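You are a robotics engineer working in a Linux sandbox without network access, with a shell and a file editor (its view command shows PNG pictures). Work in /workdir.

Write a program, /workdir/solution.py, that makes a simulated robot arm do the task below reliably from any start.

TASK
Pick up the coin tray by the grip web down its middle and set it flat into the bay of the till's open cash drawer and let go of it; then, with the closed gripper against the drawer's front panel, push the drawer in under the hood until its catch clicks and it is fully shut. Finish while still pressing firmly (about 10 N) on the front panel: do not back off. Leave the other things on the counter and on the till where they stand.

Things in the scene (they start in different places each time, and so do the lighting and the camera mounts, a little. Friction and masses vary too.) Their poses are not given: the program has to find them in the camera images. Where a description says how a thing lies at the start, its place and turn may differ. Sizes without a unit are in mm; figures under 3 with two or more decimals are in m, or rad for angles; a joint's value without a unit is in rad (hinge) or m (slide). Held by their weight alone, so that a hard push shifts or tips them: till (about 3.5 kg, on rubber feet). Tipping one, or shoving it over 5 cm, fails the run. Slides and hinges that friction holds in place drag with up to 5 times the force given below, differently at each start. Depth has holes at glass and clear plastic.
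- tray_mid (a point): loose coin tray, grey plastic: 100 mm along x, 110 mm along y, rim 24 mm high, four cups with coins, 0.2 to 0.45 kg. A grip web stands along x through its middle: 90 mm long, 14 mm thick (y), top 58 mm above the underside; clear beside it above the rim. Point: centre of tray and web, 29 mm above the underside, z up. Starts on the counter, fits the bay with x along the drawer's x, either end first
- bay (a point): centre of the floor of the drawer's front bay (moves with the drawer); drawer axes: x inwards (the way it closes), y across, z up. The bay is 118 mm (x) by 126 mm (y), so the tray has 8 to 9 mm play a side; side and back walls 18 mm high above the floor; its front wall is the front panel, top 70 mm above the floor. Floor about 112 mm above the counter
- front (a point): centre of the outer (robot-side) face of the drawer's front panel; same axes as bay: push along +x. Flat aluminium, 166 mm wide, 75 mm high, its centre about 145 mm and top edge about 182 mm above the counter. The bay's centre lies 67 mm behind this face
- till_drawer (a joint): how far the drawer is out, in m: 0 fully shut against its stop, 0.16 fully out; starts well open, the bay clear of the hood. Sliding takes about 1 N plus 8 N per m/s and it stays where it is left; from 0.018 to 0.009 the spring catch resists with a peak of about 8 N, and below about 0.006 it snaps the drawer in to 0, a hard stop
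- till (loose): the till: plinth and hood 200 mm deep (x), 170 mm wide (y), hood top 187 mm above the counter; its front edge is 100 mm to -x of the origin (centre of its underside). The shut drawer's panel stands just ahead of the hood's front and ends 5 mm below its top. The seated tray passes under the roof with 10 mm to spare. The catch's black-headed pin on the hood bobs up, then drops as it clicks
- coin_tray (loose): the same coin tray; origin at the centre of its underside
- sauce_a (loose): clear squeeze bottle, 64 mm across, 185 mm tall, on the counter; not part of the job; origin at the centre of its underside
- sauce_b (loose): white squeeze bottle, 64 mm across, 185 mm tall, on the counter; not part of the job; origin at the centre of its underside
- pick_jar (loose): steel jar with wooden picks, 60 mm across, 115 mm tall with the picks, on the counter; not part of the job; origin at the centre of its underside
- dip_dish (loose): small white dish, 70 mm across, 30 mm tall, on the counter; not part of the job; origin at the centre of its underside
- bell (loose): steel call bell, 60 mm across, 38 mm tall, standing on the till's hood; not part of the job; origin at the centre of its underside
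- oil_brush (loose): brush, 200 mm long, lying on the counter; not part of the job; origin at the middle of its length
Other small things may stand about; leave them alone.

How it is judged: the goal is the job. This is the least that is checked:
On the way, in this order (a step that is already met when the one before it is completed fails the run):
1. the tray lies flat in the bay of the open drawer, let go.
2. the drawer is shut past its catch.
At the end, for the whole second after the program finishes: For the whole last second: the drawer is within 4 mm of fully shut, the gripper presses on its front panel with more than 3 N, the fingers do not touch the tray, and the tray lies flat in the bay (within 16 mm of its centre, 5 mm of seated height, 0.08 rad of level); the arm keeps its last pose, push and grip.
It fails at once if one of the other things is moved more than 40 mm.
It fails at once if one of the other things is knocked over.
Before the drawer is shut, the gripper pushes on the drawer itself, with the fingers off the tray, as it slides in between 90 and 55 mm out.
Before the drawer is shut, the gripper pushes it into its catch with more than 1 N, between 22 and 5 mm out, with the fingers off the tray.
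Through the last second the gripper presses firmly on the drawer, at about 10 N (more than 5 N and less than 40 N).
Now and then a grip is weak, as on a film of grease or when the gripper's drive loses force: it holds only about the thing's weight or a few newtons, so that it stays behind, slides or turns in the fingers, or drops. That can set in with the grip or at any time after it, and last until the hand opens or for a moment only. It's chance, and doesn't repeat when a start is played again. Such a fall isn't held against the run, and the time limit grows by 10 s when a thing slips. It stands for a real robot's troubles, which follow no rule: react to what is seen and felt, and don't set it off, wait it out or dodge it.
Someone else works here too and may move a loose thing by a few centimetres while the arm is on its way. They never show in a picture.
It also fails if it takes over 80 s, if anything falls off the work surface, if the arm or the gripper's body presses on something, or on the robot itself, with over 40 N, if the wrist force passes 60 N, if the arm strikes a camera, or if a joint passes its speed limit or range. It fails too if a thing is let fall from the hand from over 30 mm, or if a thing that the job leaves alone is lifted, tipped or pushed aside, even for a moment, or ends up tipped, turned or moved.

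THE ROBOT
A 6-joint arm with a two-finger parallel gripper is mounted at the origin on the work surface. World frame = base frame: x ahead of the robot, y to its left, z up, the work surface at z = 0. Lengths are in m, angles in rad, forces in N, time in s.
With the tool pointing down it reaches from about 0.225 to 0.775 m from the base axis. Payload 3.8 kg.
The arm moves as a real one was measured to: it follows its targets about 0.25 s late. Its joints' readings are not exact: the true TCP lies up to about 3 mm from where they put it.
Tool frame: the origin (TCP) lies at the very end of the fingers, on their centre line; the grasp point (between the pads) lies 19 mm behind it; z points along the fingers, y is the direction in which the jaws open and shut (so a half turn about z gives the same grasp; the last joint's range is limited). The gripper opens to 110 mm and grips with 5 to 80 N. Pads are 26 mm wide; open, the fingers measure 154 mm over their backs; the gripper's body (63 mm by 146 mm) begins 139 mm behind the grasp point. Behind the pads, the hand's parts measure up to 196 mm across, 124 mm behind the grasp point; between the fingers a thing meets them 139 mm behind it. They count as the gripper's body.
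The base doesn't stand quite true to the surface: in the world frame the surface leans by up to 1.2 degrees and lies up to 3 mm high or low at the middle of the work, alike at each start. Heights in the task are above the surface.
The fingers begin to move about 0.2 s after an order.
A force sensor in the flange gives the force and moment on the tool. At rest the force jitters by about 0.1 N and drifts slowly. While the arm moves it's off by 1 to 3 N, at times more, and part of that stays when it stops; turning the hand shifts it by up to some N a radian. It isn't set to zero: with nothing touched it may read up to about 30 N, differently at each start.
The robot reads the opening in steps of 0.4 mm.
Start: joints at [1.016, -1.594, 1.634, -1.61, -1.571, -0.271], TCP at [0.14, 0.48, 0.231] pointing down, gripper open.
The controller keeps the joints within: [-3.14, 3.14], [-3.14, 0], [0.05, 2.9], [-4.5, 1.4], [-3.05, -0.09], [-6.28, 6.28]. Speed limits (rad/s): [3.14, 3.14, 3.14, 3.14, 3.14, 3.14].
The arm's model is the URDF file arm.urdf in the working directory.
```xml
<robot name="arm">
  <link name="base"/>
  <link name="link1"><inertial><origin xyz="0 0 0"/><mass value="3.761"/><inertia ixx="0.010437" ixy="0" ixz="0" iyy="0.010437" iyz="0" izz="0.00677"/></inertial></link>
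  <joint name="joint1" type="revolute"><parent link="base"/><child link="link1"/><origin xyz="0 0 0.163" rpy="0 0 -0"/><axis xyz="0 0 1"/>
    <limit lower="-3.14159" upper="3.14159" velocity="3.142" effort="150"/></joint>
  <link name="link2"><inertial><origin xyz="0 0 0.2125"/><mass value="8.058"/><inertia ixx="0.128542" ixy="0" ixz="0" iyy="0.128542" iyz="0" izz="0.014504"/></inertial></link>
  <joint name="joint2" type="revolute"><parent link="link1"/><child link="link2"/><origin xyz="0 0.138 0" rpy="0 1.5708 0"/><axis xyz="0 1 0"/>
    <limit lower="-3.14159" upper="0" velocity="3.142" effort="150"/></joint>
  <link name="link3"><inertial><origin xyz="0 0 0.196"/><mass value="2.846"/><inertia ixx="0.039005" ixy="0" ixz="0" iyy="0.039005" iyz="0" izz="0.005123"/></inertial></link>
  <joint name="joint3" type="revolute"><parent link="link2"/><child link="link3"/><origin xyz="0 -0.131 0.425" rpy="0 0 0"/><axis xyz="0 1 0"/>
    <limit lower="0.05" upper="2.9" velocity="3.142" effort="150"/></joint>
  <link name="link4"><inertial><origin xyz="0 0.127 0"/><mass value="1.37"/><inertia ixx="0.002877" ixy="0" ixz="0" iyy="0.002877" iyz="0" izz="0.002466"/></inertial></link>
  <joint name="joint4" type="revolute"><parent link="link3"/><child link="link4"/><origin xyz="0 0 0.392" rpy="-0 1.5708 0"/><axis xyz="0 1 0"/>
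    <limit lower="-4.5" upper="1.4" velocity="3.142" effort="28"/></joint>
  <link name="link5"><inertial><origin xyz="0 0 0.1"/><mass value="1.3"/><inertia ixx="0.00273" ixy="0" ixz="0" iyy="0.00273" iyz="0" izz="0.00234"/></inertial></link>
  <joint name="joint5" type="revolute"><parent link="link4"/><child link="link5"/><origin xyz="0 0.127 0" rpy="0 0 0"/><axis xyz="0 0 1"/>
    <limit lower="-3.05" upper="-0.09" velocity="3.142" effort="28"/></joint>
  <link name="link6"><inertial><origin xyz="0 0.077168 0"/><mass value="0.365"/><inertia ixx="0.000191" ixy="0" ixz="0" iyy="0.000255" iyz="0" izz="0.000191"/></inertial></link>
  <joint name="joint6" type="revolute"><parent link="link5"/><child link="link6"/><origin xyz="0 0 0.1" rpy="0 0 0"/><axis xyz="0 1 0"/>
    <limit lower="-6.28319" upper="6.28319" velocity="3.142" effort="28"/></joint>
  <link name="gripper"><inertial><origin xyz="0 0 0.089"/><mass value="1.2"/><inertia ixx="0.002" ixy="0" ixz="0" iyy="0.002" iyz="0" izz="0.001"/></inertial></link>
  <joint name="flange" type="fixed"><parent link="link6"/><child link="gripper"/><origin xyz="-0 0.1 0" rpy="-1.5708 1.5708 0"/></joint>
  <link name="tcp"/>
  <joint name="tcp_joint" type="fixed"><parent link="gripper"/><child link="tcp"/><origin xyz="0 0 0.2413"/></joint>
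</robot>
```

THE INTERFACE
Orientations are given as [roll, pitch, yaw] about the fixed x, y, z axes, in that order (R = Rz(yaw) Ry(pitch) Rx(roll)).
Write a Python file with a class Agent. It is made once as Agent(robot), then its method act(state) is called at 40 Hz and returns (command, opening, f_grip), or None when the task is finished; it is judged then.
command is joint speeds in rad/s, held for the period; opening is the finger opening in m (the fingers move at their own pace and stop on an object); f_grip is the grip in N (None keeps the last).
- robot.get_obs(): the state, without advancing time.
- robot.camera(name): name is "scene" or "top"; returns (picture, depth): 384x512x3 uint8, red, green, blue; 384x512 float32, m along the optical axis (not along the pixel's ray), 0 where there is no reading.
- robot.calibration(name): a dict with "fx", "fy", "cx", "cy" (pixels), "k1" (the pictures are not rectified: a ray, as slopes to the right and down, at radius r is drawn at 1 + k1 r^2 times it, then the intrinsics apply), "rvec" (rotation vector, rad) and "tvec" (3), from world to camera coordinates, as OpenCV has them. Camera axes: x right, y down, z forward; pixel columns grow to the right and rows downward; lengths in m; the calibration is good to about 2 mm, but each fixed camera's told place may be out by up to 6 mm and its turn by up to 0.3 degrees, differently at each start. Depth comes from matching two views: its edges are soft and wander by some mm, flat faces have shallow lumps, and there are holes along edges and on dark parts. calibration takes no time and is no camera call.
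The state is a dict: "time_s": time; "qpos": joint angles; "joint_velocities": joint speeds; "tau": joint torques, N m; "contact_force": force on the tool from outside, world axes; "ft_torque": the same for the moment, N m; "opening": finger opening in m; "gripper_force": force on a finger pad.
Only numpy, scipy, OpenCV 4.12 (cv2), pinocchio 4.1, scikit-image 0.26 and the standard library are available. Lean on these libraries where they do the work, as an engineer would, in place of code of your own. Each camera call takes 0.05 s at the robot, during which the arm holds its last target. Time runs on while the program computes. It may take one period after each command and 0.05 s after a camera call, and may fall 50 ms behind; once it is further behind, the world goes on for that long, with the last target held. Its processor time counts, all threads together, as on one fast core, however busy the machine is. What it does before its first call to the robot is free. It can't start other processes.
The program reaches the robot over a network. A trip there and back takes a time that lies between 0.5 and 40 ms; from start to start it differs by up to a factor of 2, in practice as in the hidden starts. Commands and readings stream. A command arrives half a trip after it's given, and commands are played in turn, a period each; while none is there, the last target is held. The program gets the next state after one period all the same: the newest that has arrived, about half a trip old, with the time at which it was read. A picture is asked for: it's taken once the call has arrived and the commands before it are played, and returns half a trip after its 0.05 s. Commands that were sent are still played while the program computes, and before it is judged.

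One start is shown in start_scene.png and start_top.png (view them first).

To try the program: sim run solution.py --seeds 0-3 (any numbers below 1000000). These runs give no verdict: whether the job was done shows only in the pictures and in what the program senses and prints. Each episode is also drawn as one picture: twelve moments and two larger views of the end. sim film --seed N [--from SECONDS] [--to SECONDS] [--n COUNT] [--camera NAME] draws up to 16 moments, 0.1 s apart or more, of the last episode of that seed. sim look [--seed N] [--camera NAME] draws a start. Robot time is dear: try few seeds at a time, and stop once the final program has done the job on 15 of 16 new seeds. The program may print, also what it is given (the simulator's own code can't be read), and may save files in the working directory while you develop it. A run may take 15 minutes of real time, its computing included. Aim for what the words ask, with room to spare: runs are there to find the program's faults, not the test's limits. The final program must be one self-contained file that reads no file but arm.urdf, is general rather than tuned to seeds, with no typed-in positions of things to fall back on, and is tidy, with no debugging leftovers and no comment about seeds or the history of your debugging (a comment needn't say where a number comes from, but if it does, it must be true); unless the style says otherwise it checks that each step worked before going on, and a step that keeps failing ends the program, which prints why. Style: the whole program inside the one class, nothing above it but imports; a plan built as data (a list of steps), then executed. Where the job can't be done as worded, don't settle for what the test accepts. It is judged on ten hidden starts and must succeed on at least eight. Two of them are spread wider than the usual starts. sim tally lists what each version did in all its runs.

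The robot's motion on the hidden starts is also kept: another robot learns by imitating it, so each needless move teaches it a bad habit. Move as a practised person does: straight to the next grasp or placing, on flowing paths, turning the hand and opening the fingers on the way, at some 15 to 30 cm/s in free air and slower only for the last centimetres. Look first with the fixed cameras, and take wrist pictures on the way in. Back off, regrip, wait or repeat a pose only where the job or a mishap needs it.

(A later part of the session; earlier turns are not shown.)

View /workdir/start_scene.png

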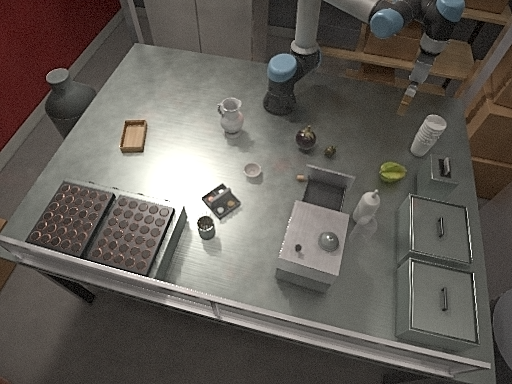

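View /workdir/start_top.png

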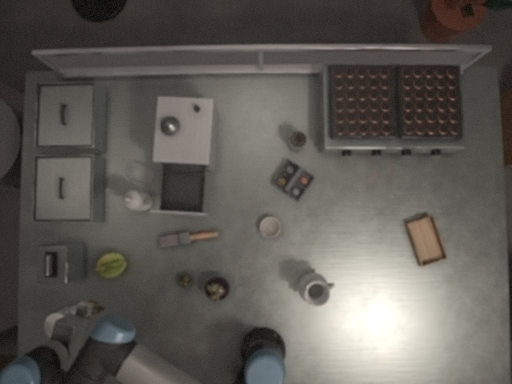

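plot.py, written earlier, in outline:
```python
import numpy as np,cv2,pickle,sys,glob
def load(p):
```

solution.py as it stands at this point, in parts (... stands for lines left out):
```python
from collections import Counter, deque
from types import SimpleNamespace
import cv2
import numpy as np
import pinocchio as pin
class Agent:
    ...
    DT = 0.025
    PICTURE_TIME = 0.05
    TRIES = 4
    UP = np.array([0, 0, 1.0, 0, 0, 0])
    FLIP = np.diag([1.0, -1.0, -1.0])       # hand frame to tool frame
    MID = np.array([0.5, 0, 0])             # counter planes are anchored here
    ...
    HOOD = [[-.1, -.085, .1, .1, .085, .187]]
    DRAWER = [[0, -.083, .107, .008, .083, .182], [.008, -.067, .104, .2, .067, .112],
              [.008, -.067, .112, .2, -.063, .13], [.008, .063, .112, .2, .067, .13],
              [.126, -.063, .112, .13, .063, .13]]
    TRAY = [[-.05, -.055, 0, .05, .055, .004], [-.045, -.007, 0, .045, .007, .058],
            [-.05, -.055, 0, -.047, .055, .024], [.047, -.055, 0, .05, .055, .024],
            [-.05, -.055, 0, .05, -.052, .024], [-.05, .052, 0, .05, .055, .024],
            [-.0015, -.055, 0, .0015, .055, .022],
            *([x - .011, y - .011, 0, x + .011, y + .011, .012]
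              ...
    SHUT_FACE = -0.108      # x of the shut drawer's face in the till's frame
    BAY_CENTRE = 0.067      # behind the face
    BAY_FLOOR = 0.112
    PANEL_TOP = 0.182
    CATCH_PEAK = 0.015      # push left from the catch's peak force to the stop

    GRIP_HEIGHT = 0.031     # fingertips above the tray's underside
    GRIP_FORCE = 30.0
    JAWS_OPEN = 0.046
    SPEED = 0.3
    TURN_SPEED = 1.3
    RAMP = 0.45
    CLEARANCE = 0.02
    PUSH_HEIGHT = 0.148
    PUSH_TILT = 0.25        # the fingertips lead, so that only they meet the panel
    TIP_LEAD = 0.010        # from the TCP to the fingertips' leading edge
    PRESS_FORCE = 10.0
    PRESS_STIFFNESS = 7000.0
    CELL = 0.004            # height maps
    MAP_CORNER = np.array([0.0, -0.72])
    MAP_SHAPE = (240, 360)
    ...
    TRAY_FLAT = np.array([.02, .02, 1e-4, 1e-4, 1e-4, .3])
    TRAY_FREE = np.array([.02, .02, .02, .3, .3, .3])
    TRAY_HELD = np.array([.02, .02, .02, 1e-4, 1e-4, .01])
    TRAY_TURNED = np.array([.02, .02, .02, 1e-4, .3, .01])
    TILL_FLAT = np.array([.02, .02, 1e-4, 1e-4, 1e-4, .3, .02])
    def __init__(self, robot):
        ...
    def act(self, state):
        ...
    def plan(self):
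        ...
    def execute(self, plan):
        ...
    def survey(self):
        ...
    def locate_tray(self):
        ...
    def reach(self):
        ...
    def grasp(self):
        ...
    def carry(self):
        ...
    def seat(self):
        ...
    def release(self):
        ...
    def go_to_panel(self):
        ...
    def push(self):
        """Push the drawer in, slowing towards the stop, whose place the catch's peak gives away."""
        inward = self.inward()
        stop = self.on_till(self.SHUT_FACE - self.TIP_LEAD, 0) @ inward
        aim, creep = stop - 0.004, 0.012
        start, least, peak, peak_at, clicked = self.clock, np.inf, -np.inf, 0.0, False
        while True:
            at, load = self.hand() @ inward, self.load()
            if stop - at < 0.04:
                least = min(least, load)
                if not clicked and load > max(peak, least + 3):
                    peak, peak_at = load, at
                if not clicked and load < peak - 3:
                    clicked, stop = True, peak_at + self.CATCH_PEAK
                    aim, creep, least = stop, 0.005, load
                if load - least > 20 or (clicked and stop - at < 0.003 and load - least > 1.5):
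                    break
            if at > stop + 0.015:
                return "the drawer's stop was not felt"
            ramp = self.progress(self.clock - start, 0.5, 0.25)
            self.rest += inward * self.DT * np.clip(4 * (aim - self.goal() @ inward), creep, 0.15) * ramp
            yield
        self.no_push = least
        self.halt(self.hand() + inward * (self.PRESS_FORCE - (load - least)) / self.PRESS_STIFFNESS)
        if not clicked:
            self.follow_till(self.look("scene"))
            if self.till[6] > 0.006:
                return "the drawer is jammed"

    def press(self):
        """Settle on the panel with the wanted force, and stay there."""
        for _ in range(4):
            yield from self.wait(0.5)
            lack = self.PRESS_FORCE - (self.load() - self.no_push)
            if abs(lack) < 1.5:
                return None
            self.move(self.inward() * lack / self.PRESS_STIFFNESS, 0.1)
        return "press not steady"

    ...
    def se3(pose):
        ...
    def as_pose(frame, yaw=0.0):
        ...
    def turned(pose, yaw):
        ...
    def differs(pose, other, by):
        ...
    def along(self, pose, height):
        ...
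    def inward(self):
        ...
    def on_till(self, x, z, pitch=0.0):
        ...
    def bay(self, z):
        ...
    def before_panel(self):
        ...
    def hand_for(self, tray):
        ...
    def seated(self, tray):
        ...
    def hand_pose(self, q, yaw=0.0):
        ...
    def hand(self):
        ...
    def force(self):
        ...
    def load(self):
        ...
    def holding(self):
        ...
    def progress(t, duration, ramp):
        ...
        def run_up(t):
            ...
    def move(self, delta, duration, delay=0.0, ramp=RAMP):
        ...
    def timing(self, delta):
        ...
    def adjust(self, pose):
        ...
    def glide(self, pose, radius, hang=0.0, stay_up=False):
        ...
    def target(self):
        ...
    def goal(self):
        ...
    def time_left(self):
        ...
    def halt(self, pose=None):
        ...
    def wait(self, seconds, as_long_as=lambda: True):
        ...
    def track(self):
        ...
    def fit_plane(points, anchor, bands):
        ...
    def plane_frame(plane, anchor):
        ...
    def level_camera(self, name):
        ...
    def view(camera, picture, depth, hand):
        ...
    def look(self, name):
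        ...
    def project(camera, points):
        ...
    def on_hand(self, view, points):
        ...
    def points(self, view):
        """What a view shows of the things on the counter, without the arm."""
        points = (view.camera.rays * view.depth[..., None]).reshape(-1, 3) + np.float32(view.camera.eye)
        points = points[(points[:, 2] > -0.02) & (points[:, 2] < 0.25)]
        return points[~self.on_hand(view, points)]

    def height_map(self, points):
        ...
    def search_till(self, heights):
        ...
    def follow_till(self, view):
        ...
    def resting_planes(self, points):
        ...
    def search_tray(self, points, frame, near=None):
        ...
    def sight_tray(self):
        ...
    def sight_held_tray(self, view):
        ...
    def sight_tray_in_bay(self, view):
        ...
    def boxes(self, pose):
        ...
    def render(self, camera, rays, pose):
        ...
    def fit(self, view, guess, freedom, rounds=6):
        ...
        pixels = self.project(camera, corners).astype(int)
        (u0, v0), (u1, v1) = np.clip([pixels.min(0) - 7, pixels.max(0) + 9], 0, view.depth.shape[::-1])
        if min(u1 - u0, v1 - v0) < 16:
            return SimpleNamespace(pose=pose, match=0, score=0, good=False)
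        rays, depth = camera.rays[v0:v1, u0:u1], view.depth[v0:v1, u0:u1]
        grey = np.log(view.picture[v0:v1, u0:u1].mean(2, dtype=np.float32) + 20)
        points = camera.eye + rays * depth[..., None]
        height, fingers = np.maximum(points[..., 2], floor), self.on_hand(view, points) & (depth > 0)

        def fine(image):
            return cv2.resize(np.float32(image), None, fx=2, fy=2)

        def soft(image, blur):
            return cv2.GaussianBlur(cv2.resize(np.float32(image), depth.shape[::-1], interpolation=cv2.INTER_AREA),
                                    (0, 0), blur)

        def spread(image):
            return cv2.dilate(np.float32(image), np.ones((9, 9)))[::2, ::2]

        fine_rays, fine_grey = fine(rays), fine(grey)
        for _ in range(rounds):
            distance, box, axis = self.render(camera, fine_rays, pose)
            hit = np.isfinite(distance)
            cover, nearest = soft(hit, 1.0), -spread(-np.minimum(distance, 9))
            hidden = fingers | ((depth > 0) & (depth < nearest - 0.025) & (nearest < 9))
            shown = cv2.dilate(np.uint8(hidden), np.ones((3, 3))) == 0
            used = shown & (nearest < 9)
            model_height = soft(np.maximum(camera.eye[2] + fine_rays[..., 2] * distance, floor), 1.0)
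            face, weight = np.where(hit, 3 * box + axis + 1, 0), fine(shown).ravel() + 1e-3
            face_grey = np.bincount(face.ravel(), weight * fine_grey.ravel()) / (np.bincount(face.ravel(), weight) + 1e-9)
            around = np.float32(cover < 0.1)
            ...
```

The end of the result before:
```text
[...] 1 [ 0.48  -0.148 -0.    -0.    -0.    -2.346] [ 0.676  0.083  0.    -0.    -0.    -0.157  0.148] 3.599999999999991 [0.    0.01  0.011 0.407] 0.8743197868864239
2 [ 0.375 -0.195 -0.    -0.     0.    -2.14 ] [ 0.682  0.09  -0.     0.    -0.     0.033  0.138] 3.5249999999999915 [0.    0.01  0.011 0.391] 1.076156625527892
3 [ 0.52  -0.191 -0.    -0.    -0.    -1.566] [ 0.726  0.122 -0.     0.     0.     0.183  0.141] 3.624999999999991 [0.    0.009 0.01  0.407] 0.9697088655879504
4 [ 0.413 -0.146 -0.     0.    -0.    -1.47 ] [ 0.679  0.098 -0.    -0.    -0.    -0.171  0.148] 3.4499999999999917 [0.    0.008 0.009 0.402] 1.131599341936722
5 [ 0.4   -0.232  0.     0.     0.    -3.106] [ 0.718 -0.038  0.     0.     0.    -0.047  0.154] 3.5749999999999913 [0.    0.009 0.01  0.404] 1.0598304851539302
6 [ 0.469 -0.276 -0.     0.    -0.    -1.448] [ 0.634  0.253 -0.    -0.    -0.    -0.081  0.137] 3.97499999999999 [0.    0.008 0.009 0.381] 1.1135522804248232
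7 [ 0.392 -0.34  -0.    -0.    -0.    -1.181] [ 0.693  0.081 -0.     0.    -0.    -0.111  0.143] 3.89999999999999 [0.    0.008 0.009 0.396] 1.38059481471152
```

```bash
cd /workdir; cat > summ.py <<'E'
from plot import *
np.set_printoptions(suppress=True,linewidth=220,precision=1)
for p in sys.argv[1:]:
    d=load(p);t=d['t'];S=np.array(d['step']);F=d['contact_force'];till=d['till'];u=np.array([np.cos(till[5]),np.sin(till[5]),0])
    print(p,' '.join('%s@%.1f'%(S[i],t[i]) for i in range(1,len(t)) if S[i]!=S[i-1]),'end %.1f'%t[-1])
    for f in d['fits']:
        if f['step']=='carry' and len(f['pose'])==6 or '-v' in sys.argv[0]:print('   %.1f held'%f['t'],(f['pose']-f['hand'])*1e3,'%.2f %.2f'%(f['match'],f['score']))
    fb=[f for f in d['fits'] if f['step']=='go_to_panel']
    if len(fb)>1:
        f=fb[-1];tl=fb[-2]['pose'];c=np.array([np.cos(tl[5]),np.sin(tl[5])]);o=f['pose'][:2]-tl[:2]-c*(-.108-tl[6]+.067)
        print('   in bay',np.r_[o@c,o@[-c[1],c[0]],f['pose'][2]-.112,f['pose'][3:5],(f['pose'][5]-tl[5]+1.5708)%3.14159-1.5708]*1e3,'%.2f %.2f till %.2f'%(f['match'],f['score'],fb[-2]['match']))
    for s in('reach',):print('   reach',[(np.round((f['pose']-f['guess'])[[0,1,5]]*1e3,0).tolist(),round(f['match'],2),round(f['score'],2)) for f in d['fits'] if f['step']==s])
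    m=np.where(S=='seat')[0]
    if len(m):i=m[-1];print('   seat z %.1f peak %.1f'%(d['hand'][i,2]*1e3,(F[m[0]:i+15,2]-np.median(F[i-15:i-5,2])).max()),end='')
    m=np.where(S=='push')[0]
    if len(m) and d['no_push'] is not None:
        L=-F@d['counter'][:3,:3]@u-d['no_push'];at=d['hand'][:,:3]@u-(till[:3]@u-.108);k=m[len(m)//2:][np.argmax(L[m[len(m)//2:]])]
        print('   catch %.1f N at %.1f, contact at %.1f, press max %.1f final %.1f padx2 %.1f'%(L[k],at[k]*1e3,at[m[-1]]*1e3,L[m[-1]:].max(),L[-4:].mean(),2*d['gripper_force'][-1]),'cpu',np.sort(d['cpu'])[-4:]*1e3)
E
cat solution.py devtail.py > dev.py; sim run dev.py --seeds 0-3; python3 summ.py $(ls logs/*|tail -4)
```

```text
seed 0: ran (14.56 s, 0.45 s of it while the program computed)
  peaks (forces smoothed over 0.04 s; joint_speed as a share of its limit): {'wrist_N': 9.86, 'joint_speed': 0.41}
  printed:
    The tray is in the drawer and the drawer is shut.
    log logs/r001_9110.pkl
seed 1: ran (14.53 s, 0.45 s of it while the program computed)
  peaks (forces smoothed over 0.04 s; joint_speed as a share of its limit): {'wrist_N': 10.6, 'joint_speed': 0.57}
  printed:
    The tray is in the drawer and the drawer is shut.
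    log logs/r002_2677.pkl
seed 2: ran (16.98 s, 0.52 s of it while the program computed)
  peaks (forces smoothed over 0.04 s; joint_speed as a share of its limit): {'wrist_N': 10.36, 'joint_speed': 0.51}; upsets: ['coin_tray was moved 19 mm at 3.6 s']
  printed:
    4.2 s, 'reach': tray moved.
    The tray is in the drawer and the drawer is shut.
    log logs/r004_679.pkl
seed 3: ran (15.31 s, 0.5 s of it while the program computed)
  peaks (forces smoothed over 0.04 s; joint_speed as a share of its limit): {'wrist_N': 9.9, 'joint_speed': 0.54}; upsets: ['coin_tray was moved 25 mm at 3.1 s']
  printed:
    The tray is in the drawer and the drawer is shut.
    log logs/r003_8307.pkl
seed 0 drawn, picture: /workdir/pics/film_15_0.png
seed 1 drawn, picture: /workdir/pics/film_15_1.png
seed 2 drawn, picture: /workdir/pics/film_15_2.png
seed 3 drawn, picture: /workdir/pics/film_15_3.png
4 run
logs/r001_9110.pkl grasp@4.7 carry@5.1 seat@6.8 release@8.6 go_to_panel@8.8 push@9.7 press@12.3 end 13.3
   6.7 held [  1.1  -0.6 -32.4   0.  -26.9  -3.1] 0.95 0.60
   6.7 held [  0.6  -0.4 -32.    0.   -0.   -4.2] 0.93 0.58
   in bay [-1.  -0.1  0.3  4.  20.  -2.7] 0.95 0.79 till 0.89
   reach [([1.0, 0.0, 8.0], np.float64(0.97), np.float64(0.94)), ([1.0, -0.0, 9.0], np.float64(0.97), np.float64(0.84))]
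   seat z 143.2 peak 13.2   catch 10.9 N at -25.0, contact at -9.9, press max 8.9 final 8.8 padx2 8.3 cpu [ 25.7  32.6  33.4 434.9]
logs/r002_2677.pkl grasp@4.8 carry@5.1 seat@6.7 release@8.7 go_to_panel@8.9 push@9.8 press@12.2 end 13.2
   6.6 held [ -4.7   2.2 -34.   -0.   21.8  -5.6] 0.98 0.59
   6.6 held [ -5.1   1.8 -33.8  -0.    0.   -3.4] 0.95 0.57
   in bay [ -1.7   1.2  -0.  -19.8   7.2 -35.1] 0.97 0.81 till 0.90
   reach [([1.0, 1.0, 21.0], np.float64(0.98), np.float64(0.95)), ([-0.0, 1.0, -13.0], np.float64(1.0), np.float64(0.84))]
   seat z 142.6 peak 13.5   catch 12.8 N at -25.9, contact at -11.3, press max 9.8 final 9.7 padx2 9.4 cpu [ 27.2  30.5  37.  432. ]
logs/r003_8307.pkl grasp@4.7 carry@5.0 seat@6.8 release@8.8 go_to_panel@9.1 push@10.0 press@12.5 end 14.0
   6.7 held [ -1.   -1.  -34.5   0.   21.3  -1.3] 0.96 0.59
   6.7 held [ -1.3  -1.2 -34.2  -0.    0.   -1.1] 0.94 0.58
   in bay [ -5.2  -1.8   0.1  12.6 -60.6   2.8] 0.98 0.78 till 0.92
   reach [([-10.0, 17.0, -14.0], np.float64(0.77), np.float64(0.74)), ([3.0, -2.0, -35.0], np.float64(0.96), np.float64(0.94)), ([-0.0, 0.0, -10.0], np.float64(0.96), np.float64(0.91))]
   seat z 143.6 peak 6.1   catch 10.4 N at -22.7, contact at -8.4, press max 9.1 final 8.9 padx2 8.5 cpu [ 30.   33.6  58.  409.5]
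logs/r004_679.pkl grasp@6.4 carry@6.7 seat@8.8 release@10.6 go_to_panel@10.9 push@11.8 press@14.7 end 15.7
   8.7 held [ -5.   -1.2 -33.4   0.   45.    9.6] 0.97 0.55
   8.7 held [ -5.9  -1.5 -32.7   0.    0.    9.8] 0.96 0.54
   in bay [ -6.4   0.3   0.9  13.4 -90.  -17. ] 0.98 0.89 till 0.91
   reach [([0.0, -0.0, 4.0], np.float64(0.99), np.float64(0.95)), ([12.0, -5.0, 11.0], np.float64(0.83), np.float64(0.8)), ([4.0, -1.0, 153.0], np.float64(0.97), np.float64(0.93)), ([1.0, -0.0, 9.0], np.float64(0.97), np.float64(0.93)), ([1.0, -0.0, 9.0], np.float64(0.98), np.float64(0.89))]
   seat z 143.1 peak 14.4   catch 11.1 N at -22.7, contact at -7.5, press max 9.6 final 9.4 padx2 9.2 cpu [ 34.6  36.6  61.3 433.9]
```

```bash
cd /workdir; python3 plot.py logs/r004*; cp pics/plot.png pics/plot2.png; python3 plot.py logs/r002*
cat > crop.py <<'E'
from plot import *
from solution import *
rows=[]
for p in sys.argv[1:]:
    d=load(p);A=Agent(None)
    for q in d['pics']:
        if q['step']=='go_to_panel':
            c=q['cal'];tl=d['till'];x=-.108-tl[6]+.067
            uv=cv2.projectPoints(np.array([[tl[0]+x*np.cos(tl[5]),tl[1]+x*np.sin(tl[5]),.13]]),c['rvec'],c['tvec'],np.array([[c['fx'],0,c['cx']],[0,c['fy'],c['cy']],[0,0,1]]),np.array([c['k1'],0,0,0]))[0].ravel().astype(int)
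            rows.append(cv2.resize(np.uint8(np.clip(q['pic'][uv[1]-45:uv[1]+35,uv[0]-40:uv[0]+40,::-1]*1.4,0,255)),(480,480),interpolation=cv2.INTER_CUBIC))
while len(rows)%4:rows.append(rows[0]*0)
cv2.imwrite('pics/z0.png',np.vstack([np.hstack(rows[i:i+4]) for i in range(0,len(rows),4)]))
E
python3 crop.py logs/r00[1-4]*
```

View /workdir/pics/plot.png

View /workdir/pics/plot2.png

View /workdir/pics/z0.png

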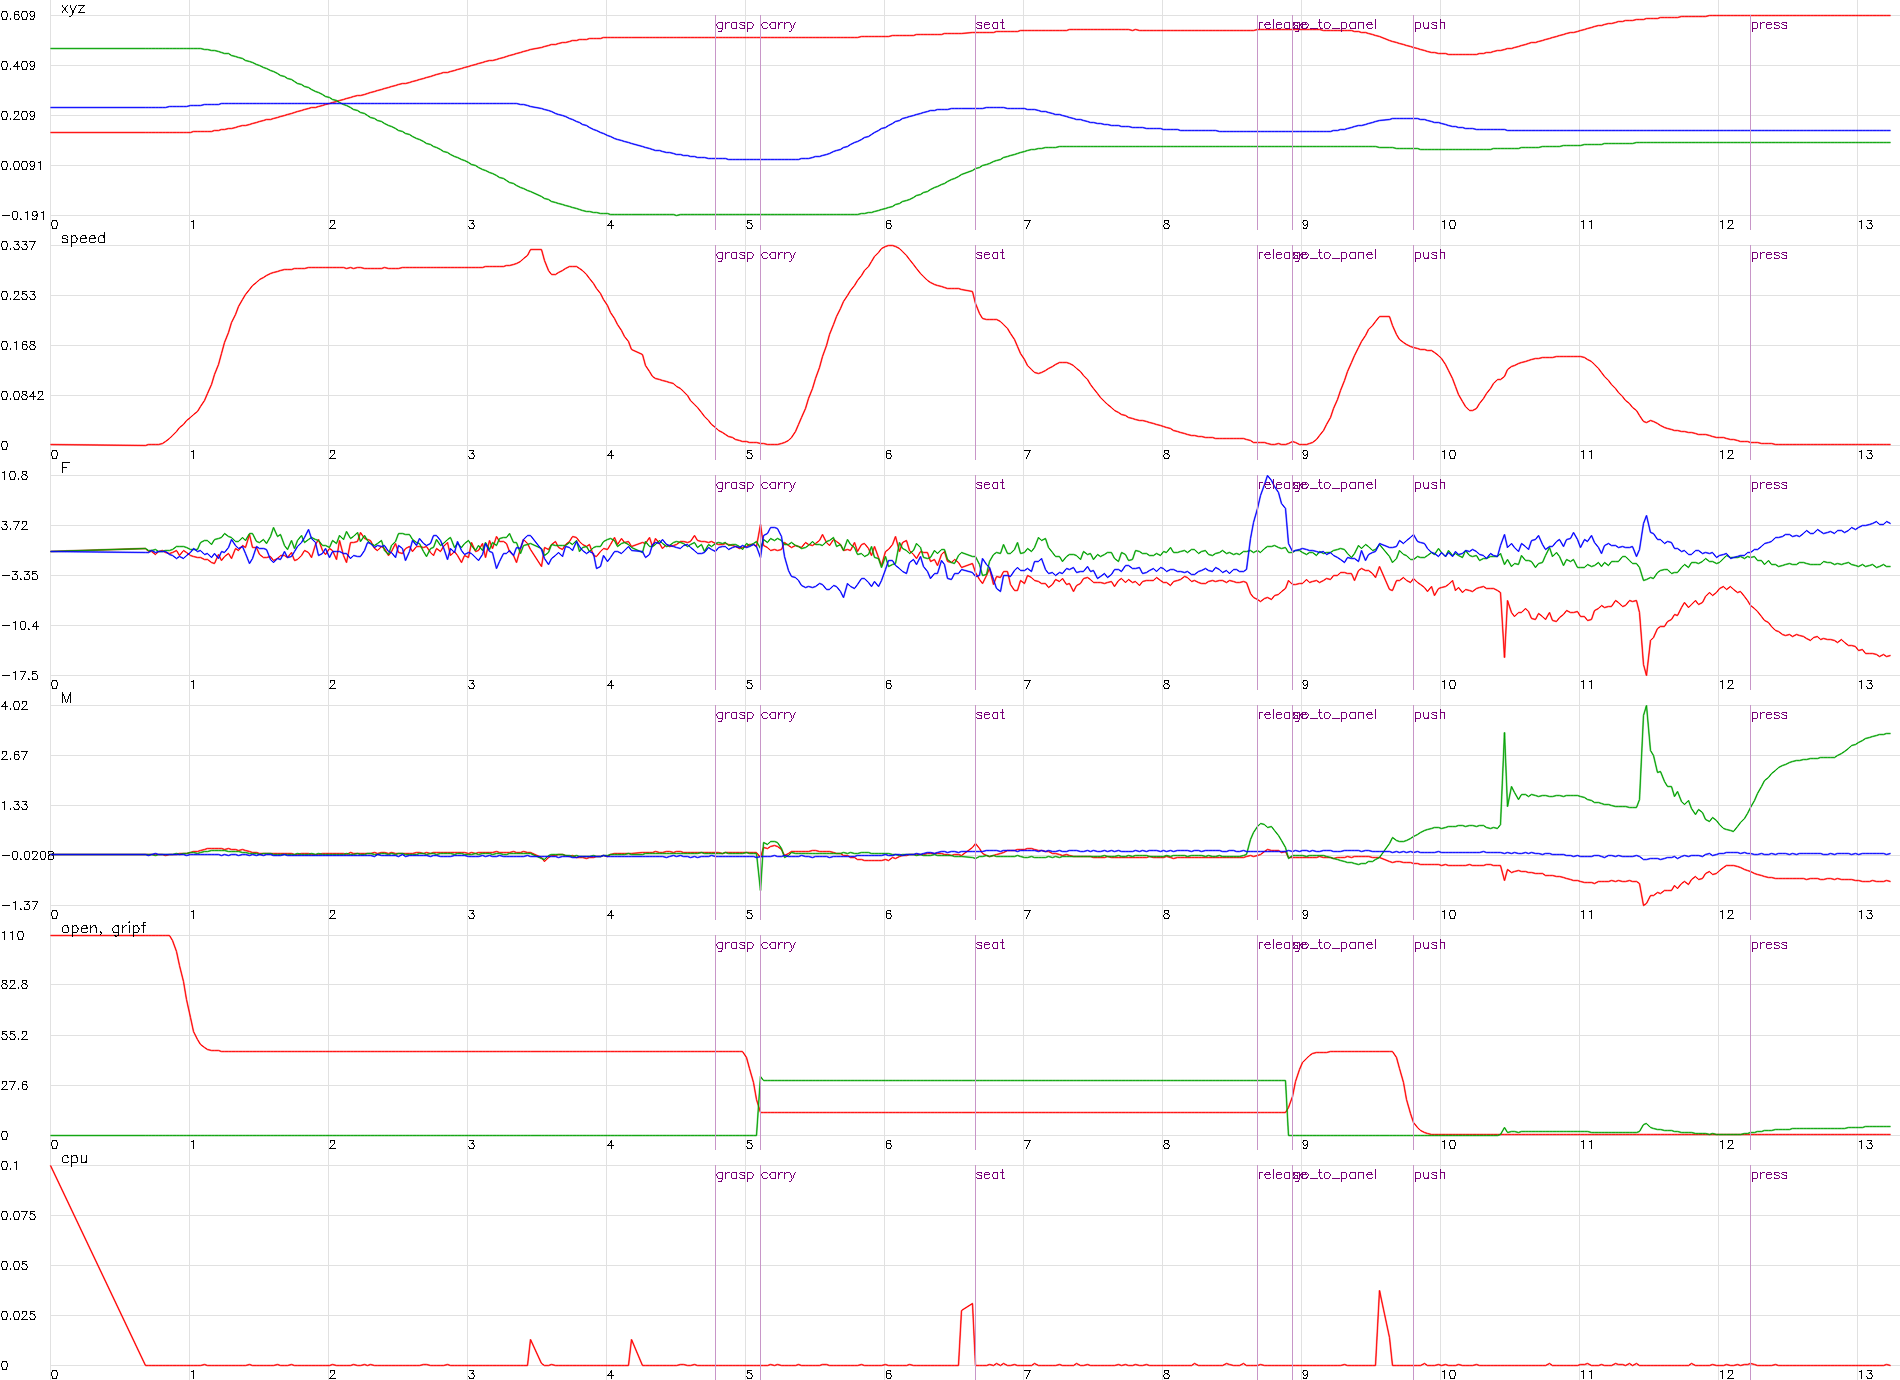

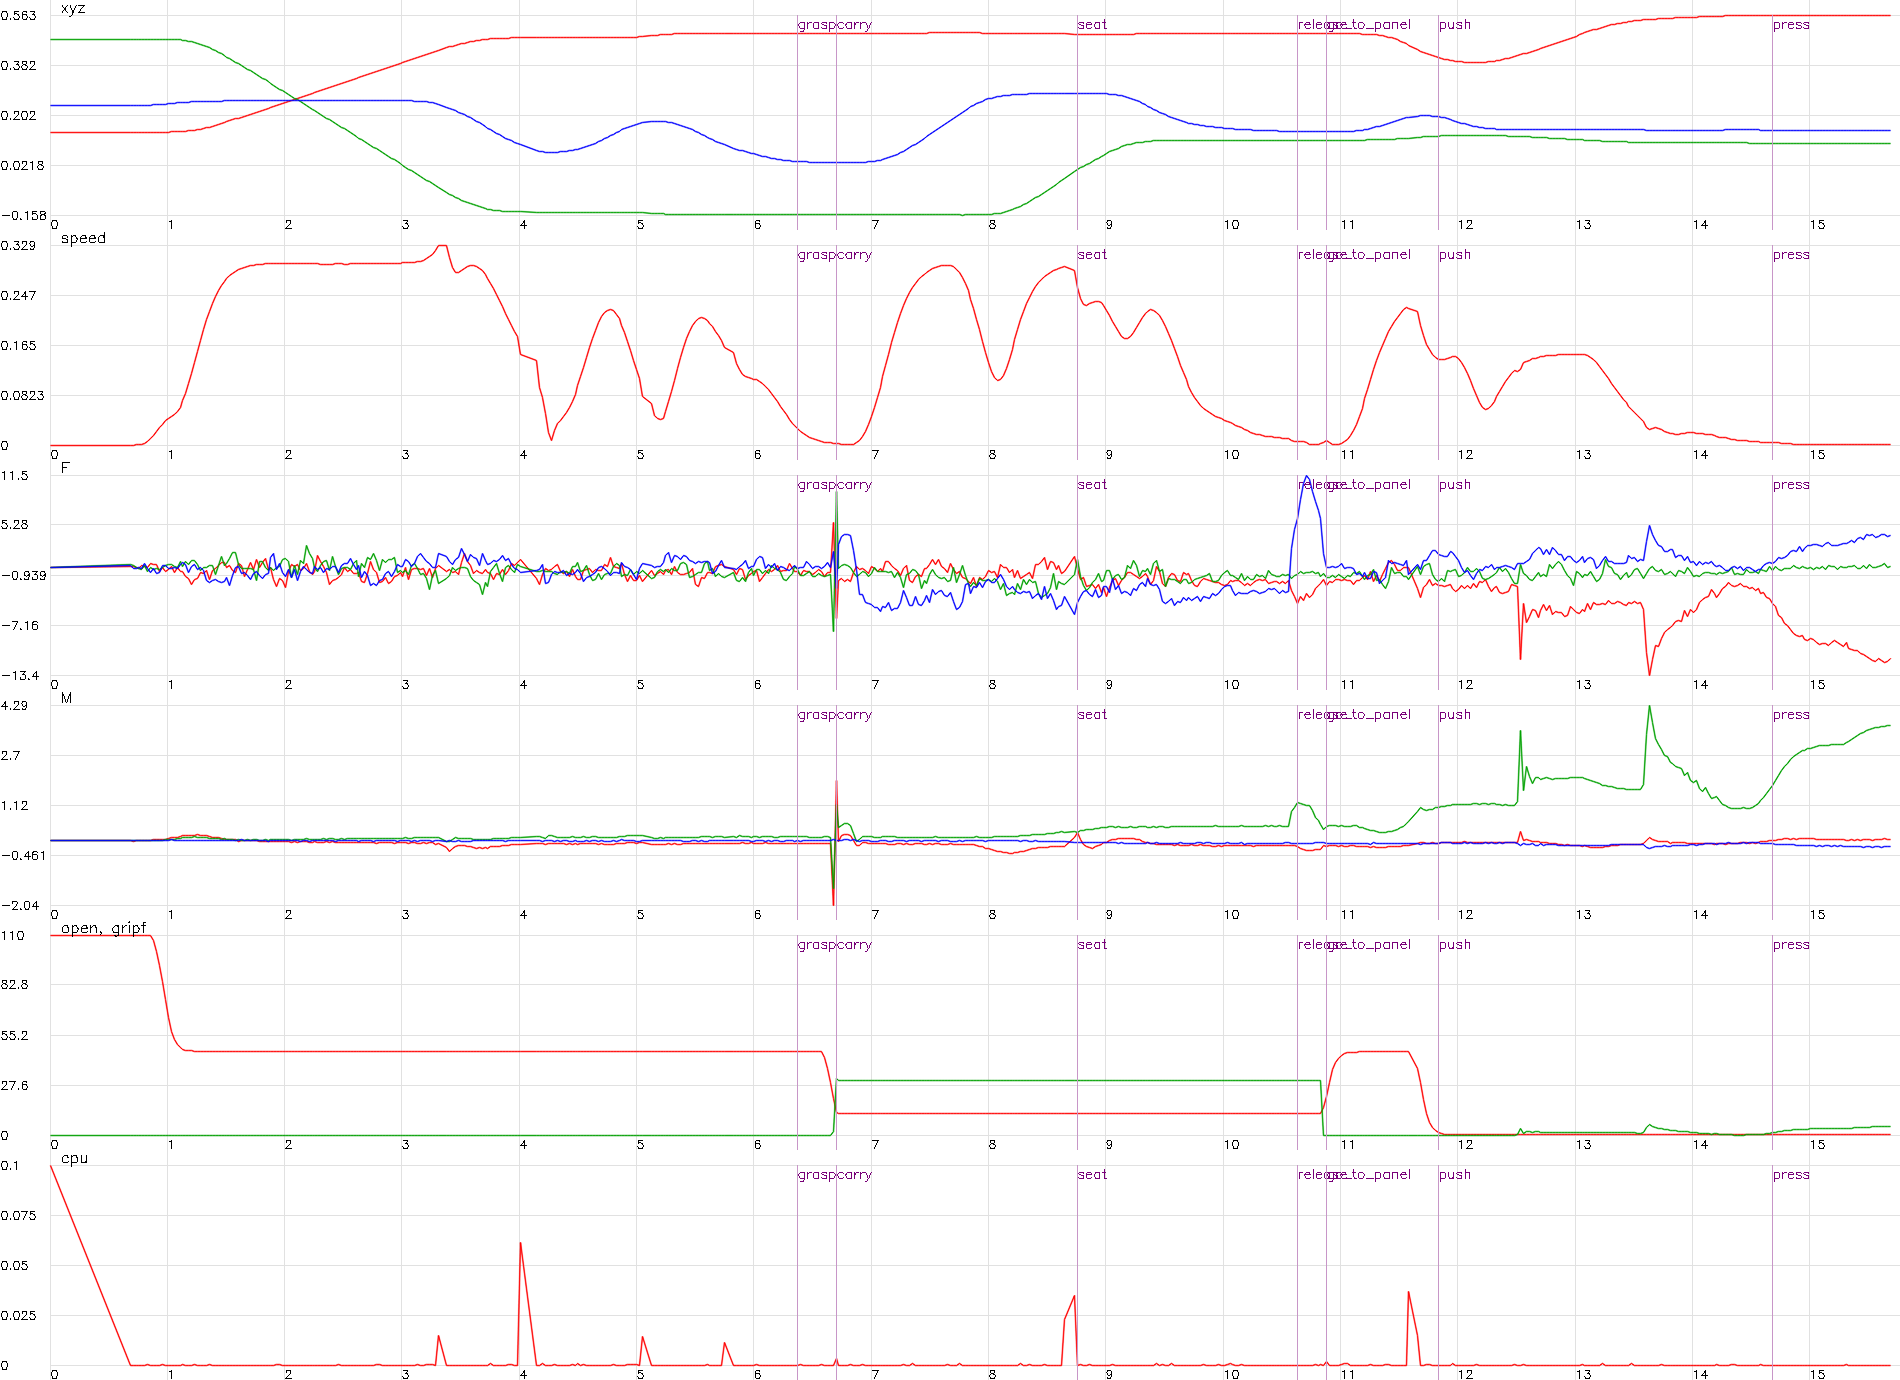

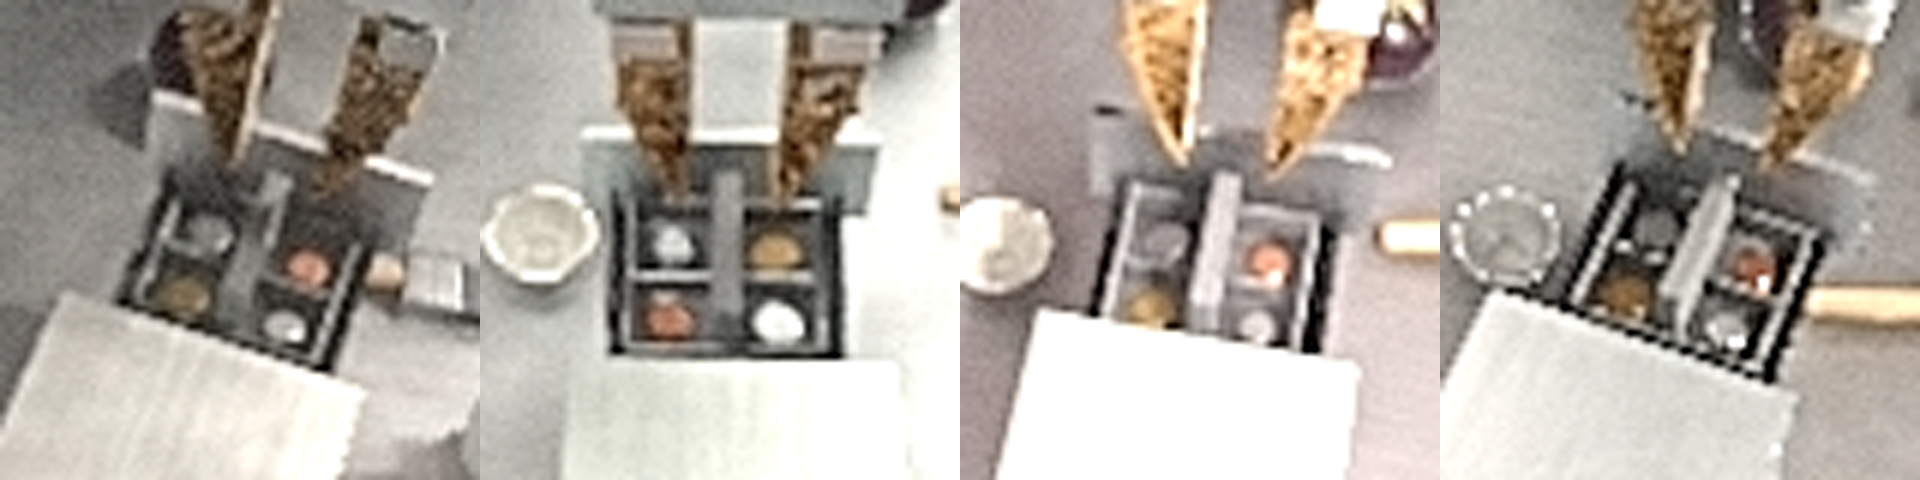

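```bash
cd /workdir; cat > ed.py <<'E'
def edit(*pairs):
    s=open('/workdir/solution.py').read()
    for a,b in pairs:
        assert s.count(a)==1,(s.count(a),a)
        s=s.replace(a,b)
    open('/workdir/solution.py','w').write(s)
E
python3 - <<'E'
from ed import edit
edit(
("SPEED = 0.3\n    TURN","SPEED = 0.28\n    TURN"),
('''        """What a view shows of the things on the counter, without the arm."""
        points = (view.camera.rays * view.depth[..., None]).reshape(-1, 3) + np.float32(view.camera.eye)
        points = points[(points[:, 2] > -0.02) & (points[:, 2] < 0.25)]
        return points[~self.on_hand(view, points)]
''','''        """What a view shows of the things on the counter, without the arm and its blurred outline."""
        points = view.camera.rays * view.depth[..., None] + np.float32(view.camera.eye)
        read, arm = view.depth > 0, points[..., 2] > 0.26
        near = (points[..., 2] > view.hand[2] - 0.02) & ~arm
        arm[near] = self.on_hand(view, points[near])
        arm = cv2.dilate(np.uint8(arm & read), np.ones((7, 7))) > 0
        return points[read & ~arm & (points[..., 2] > -0.02)]
'''),
('''        height, fingers = np.maximum(points[..., 2], floor), self.on_hand(view, points) & (depth > 0)
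''','''        height, fingers = np.maximum(points[..., 2], floor), self.on_hand(view, points) & (depth > 0)
'''),
('''        fine_rays, fine_grey = fine(rays), fine(grey)
        for _ in range(rounds):
            distance, box, axis = self.render(camera, fine_rays, pose)
            hit = np.isfinite(distance)
''','''        fine_rays, fine_grey = fine(rays), fine(grey)
        till = np.inf if len(pose) > 6 else next(self.render(camera, fine_rays, self.till))
        for _ in range(rounds):
            distance, box, axis = self.render(camera, fine_rays, pose)
            hit = np.isfinite(distance) & (distance < till + 0.025)
'''),
("soft(np.maximum(camera.eye[2] + fine_rays[..., 2] * distance, floor), 1.0)","soft(np.maximum(camera.eye[2] + fine_rays[..., 2] * np.where(hit, distance, till), floor), 1.0)"),
("ramp = self.progress(self.clock - start, 0.5, 0.25)","ramp = self.progress(self.clock - start, 0.9, 0.2)"),
("inward * (self.PRESS_FORCE - (load - least)) / self.PRESS_STIFFNESS)","inward * self.PRESS_FORCE / self.PRESS_STIFFNESS * (load - least < 20))"),
("abs(lack) < 1.5","abs(lack) < 1.2"),
)
E
cat > refit.py <<'E'
from plot import *
from solution import *
np.set_printoptions(suppress=True,linewidth=220,precision=1)
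class R:
    def __init__(s,d):s.d=d
    def camera(s,n):q=s.q or [p for p in s.d['pics'] if p['name']==n][0];return q['pic'],q['depth']
    def calibration(s,n):return [p for p in s.d['pics'] if p['name']==n][0]['cal']
    def get_obs(s):return s.q['after']
def setup(p):
    d=load(p);r=R(d);r.q=None;A=Agent(r);A.state=d['log'][0]['st'];list(A.survey());return d,r,A
def view(d,r,A,q):
    r.q=q;A.state=q['before'];A.rest=d['tgt'][np.argmin(abs(d['t']-q['before']['time_s']))].copy();return A.look(q['name'])
if __name__=='__main__':
  for p in sys.argv[1:]:
    d,r,A=setup(p);print(p)
    for q in d['pics']:
        v=view(d,r,A,q)
        if q['step']=='carry':
            A.in_hand=A.se3(-A.UP*.031);A.follow_till(v);t=A.sight_held_tray(v);print('  held',None if t is None else (t-v.hand)*1e3)
        if q['step']=='go_to_panel':
            A.follow_till(v);b=A.bay(.112);f=A.fit(v,b,A.TRAY_FREE,10);o=f.pose-b;u=A.inward();print('  bay',np.r_[o@u,o[1]*u[0]-o[0]*u[1],o[2:]]*1e3,round(f.match,2),round(f.score,2))
        if q['step'] in('reach',):
            P=A.points(v);n=np.hypot(*(P[:,:2]-v.hand[:2]).T)<.1;print('  max near hand',P[n,2].max()*1e3,v.hand[2]*1e3)
E
OMP_NUM_THREADS=1 python3 refit.py logs/r00[1-4]*
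```

```text
logs/r001_9110.pkl
  max near hand 58.071613 247.80298436805262
  max near hand 60.889126 92.9940072118273
  held [  0.6  -0.4 -32.    0.   -0.   -4.2]
  bay [  1.1  -0.2  -0.4   6.5 -18.7   0.8] 0.96 0.88
logs/r002_2677.pkl
  max near hand 152.57288 244.82215893727889
  max near hand 58.500767 93.17657476805503
  held [ -5.1   1.8 -33.8  -0.    0.   -3.4]
  bay [ -1.4   1.   -0.5 -15.7  16.2 -34.8] 0.97 0.88
logs/r003_8307.pkl
  max near hand 117.06746 243.6061177629675
  max near hand 60.71031 95.0326768449401
  held [ -1.3  -1.2 -34.2  -0.    0.   -1.1]
  bay [ -0.8  -1.9  -1.   13.2 -38.4   7.1] 0.98 0.93
logs/r004_679.pkl
  max near hand 63.361645 240.8511786591265
  max near hand 63.457607 94.96634924041473
  max near hand 64.45861 173.48377419807417
  max near hand 61.43272 94.1340752300823
  held [ -5.9  -1.5 -32.7   0.    0.    9.8]
  bay [  0.5   0.2  -0.4  11.4 -26.   -6.3] 0.99 0.93
```

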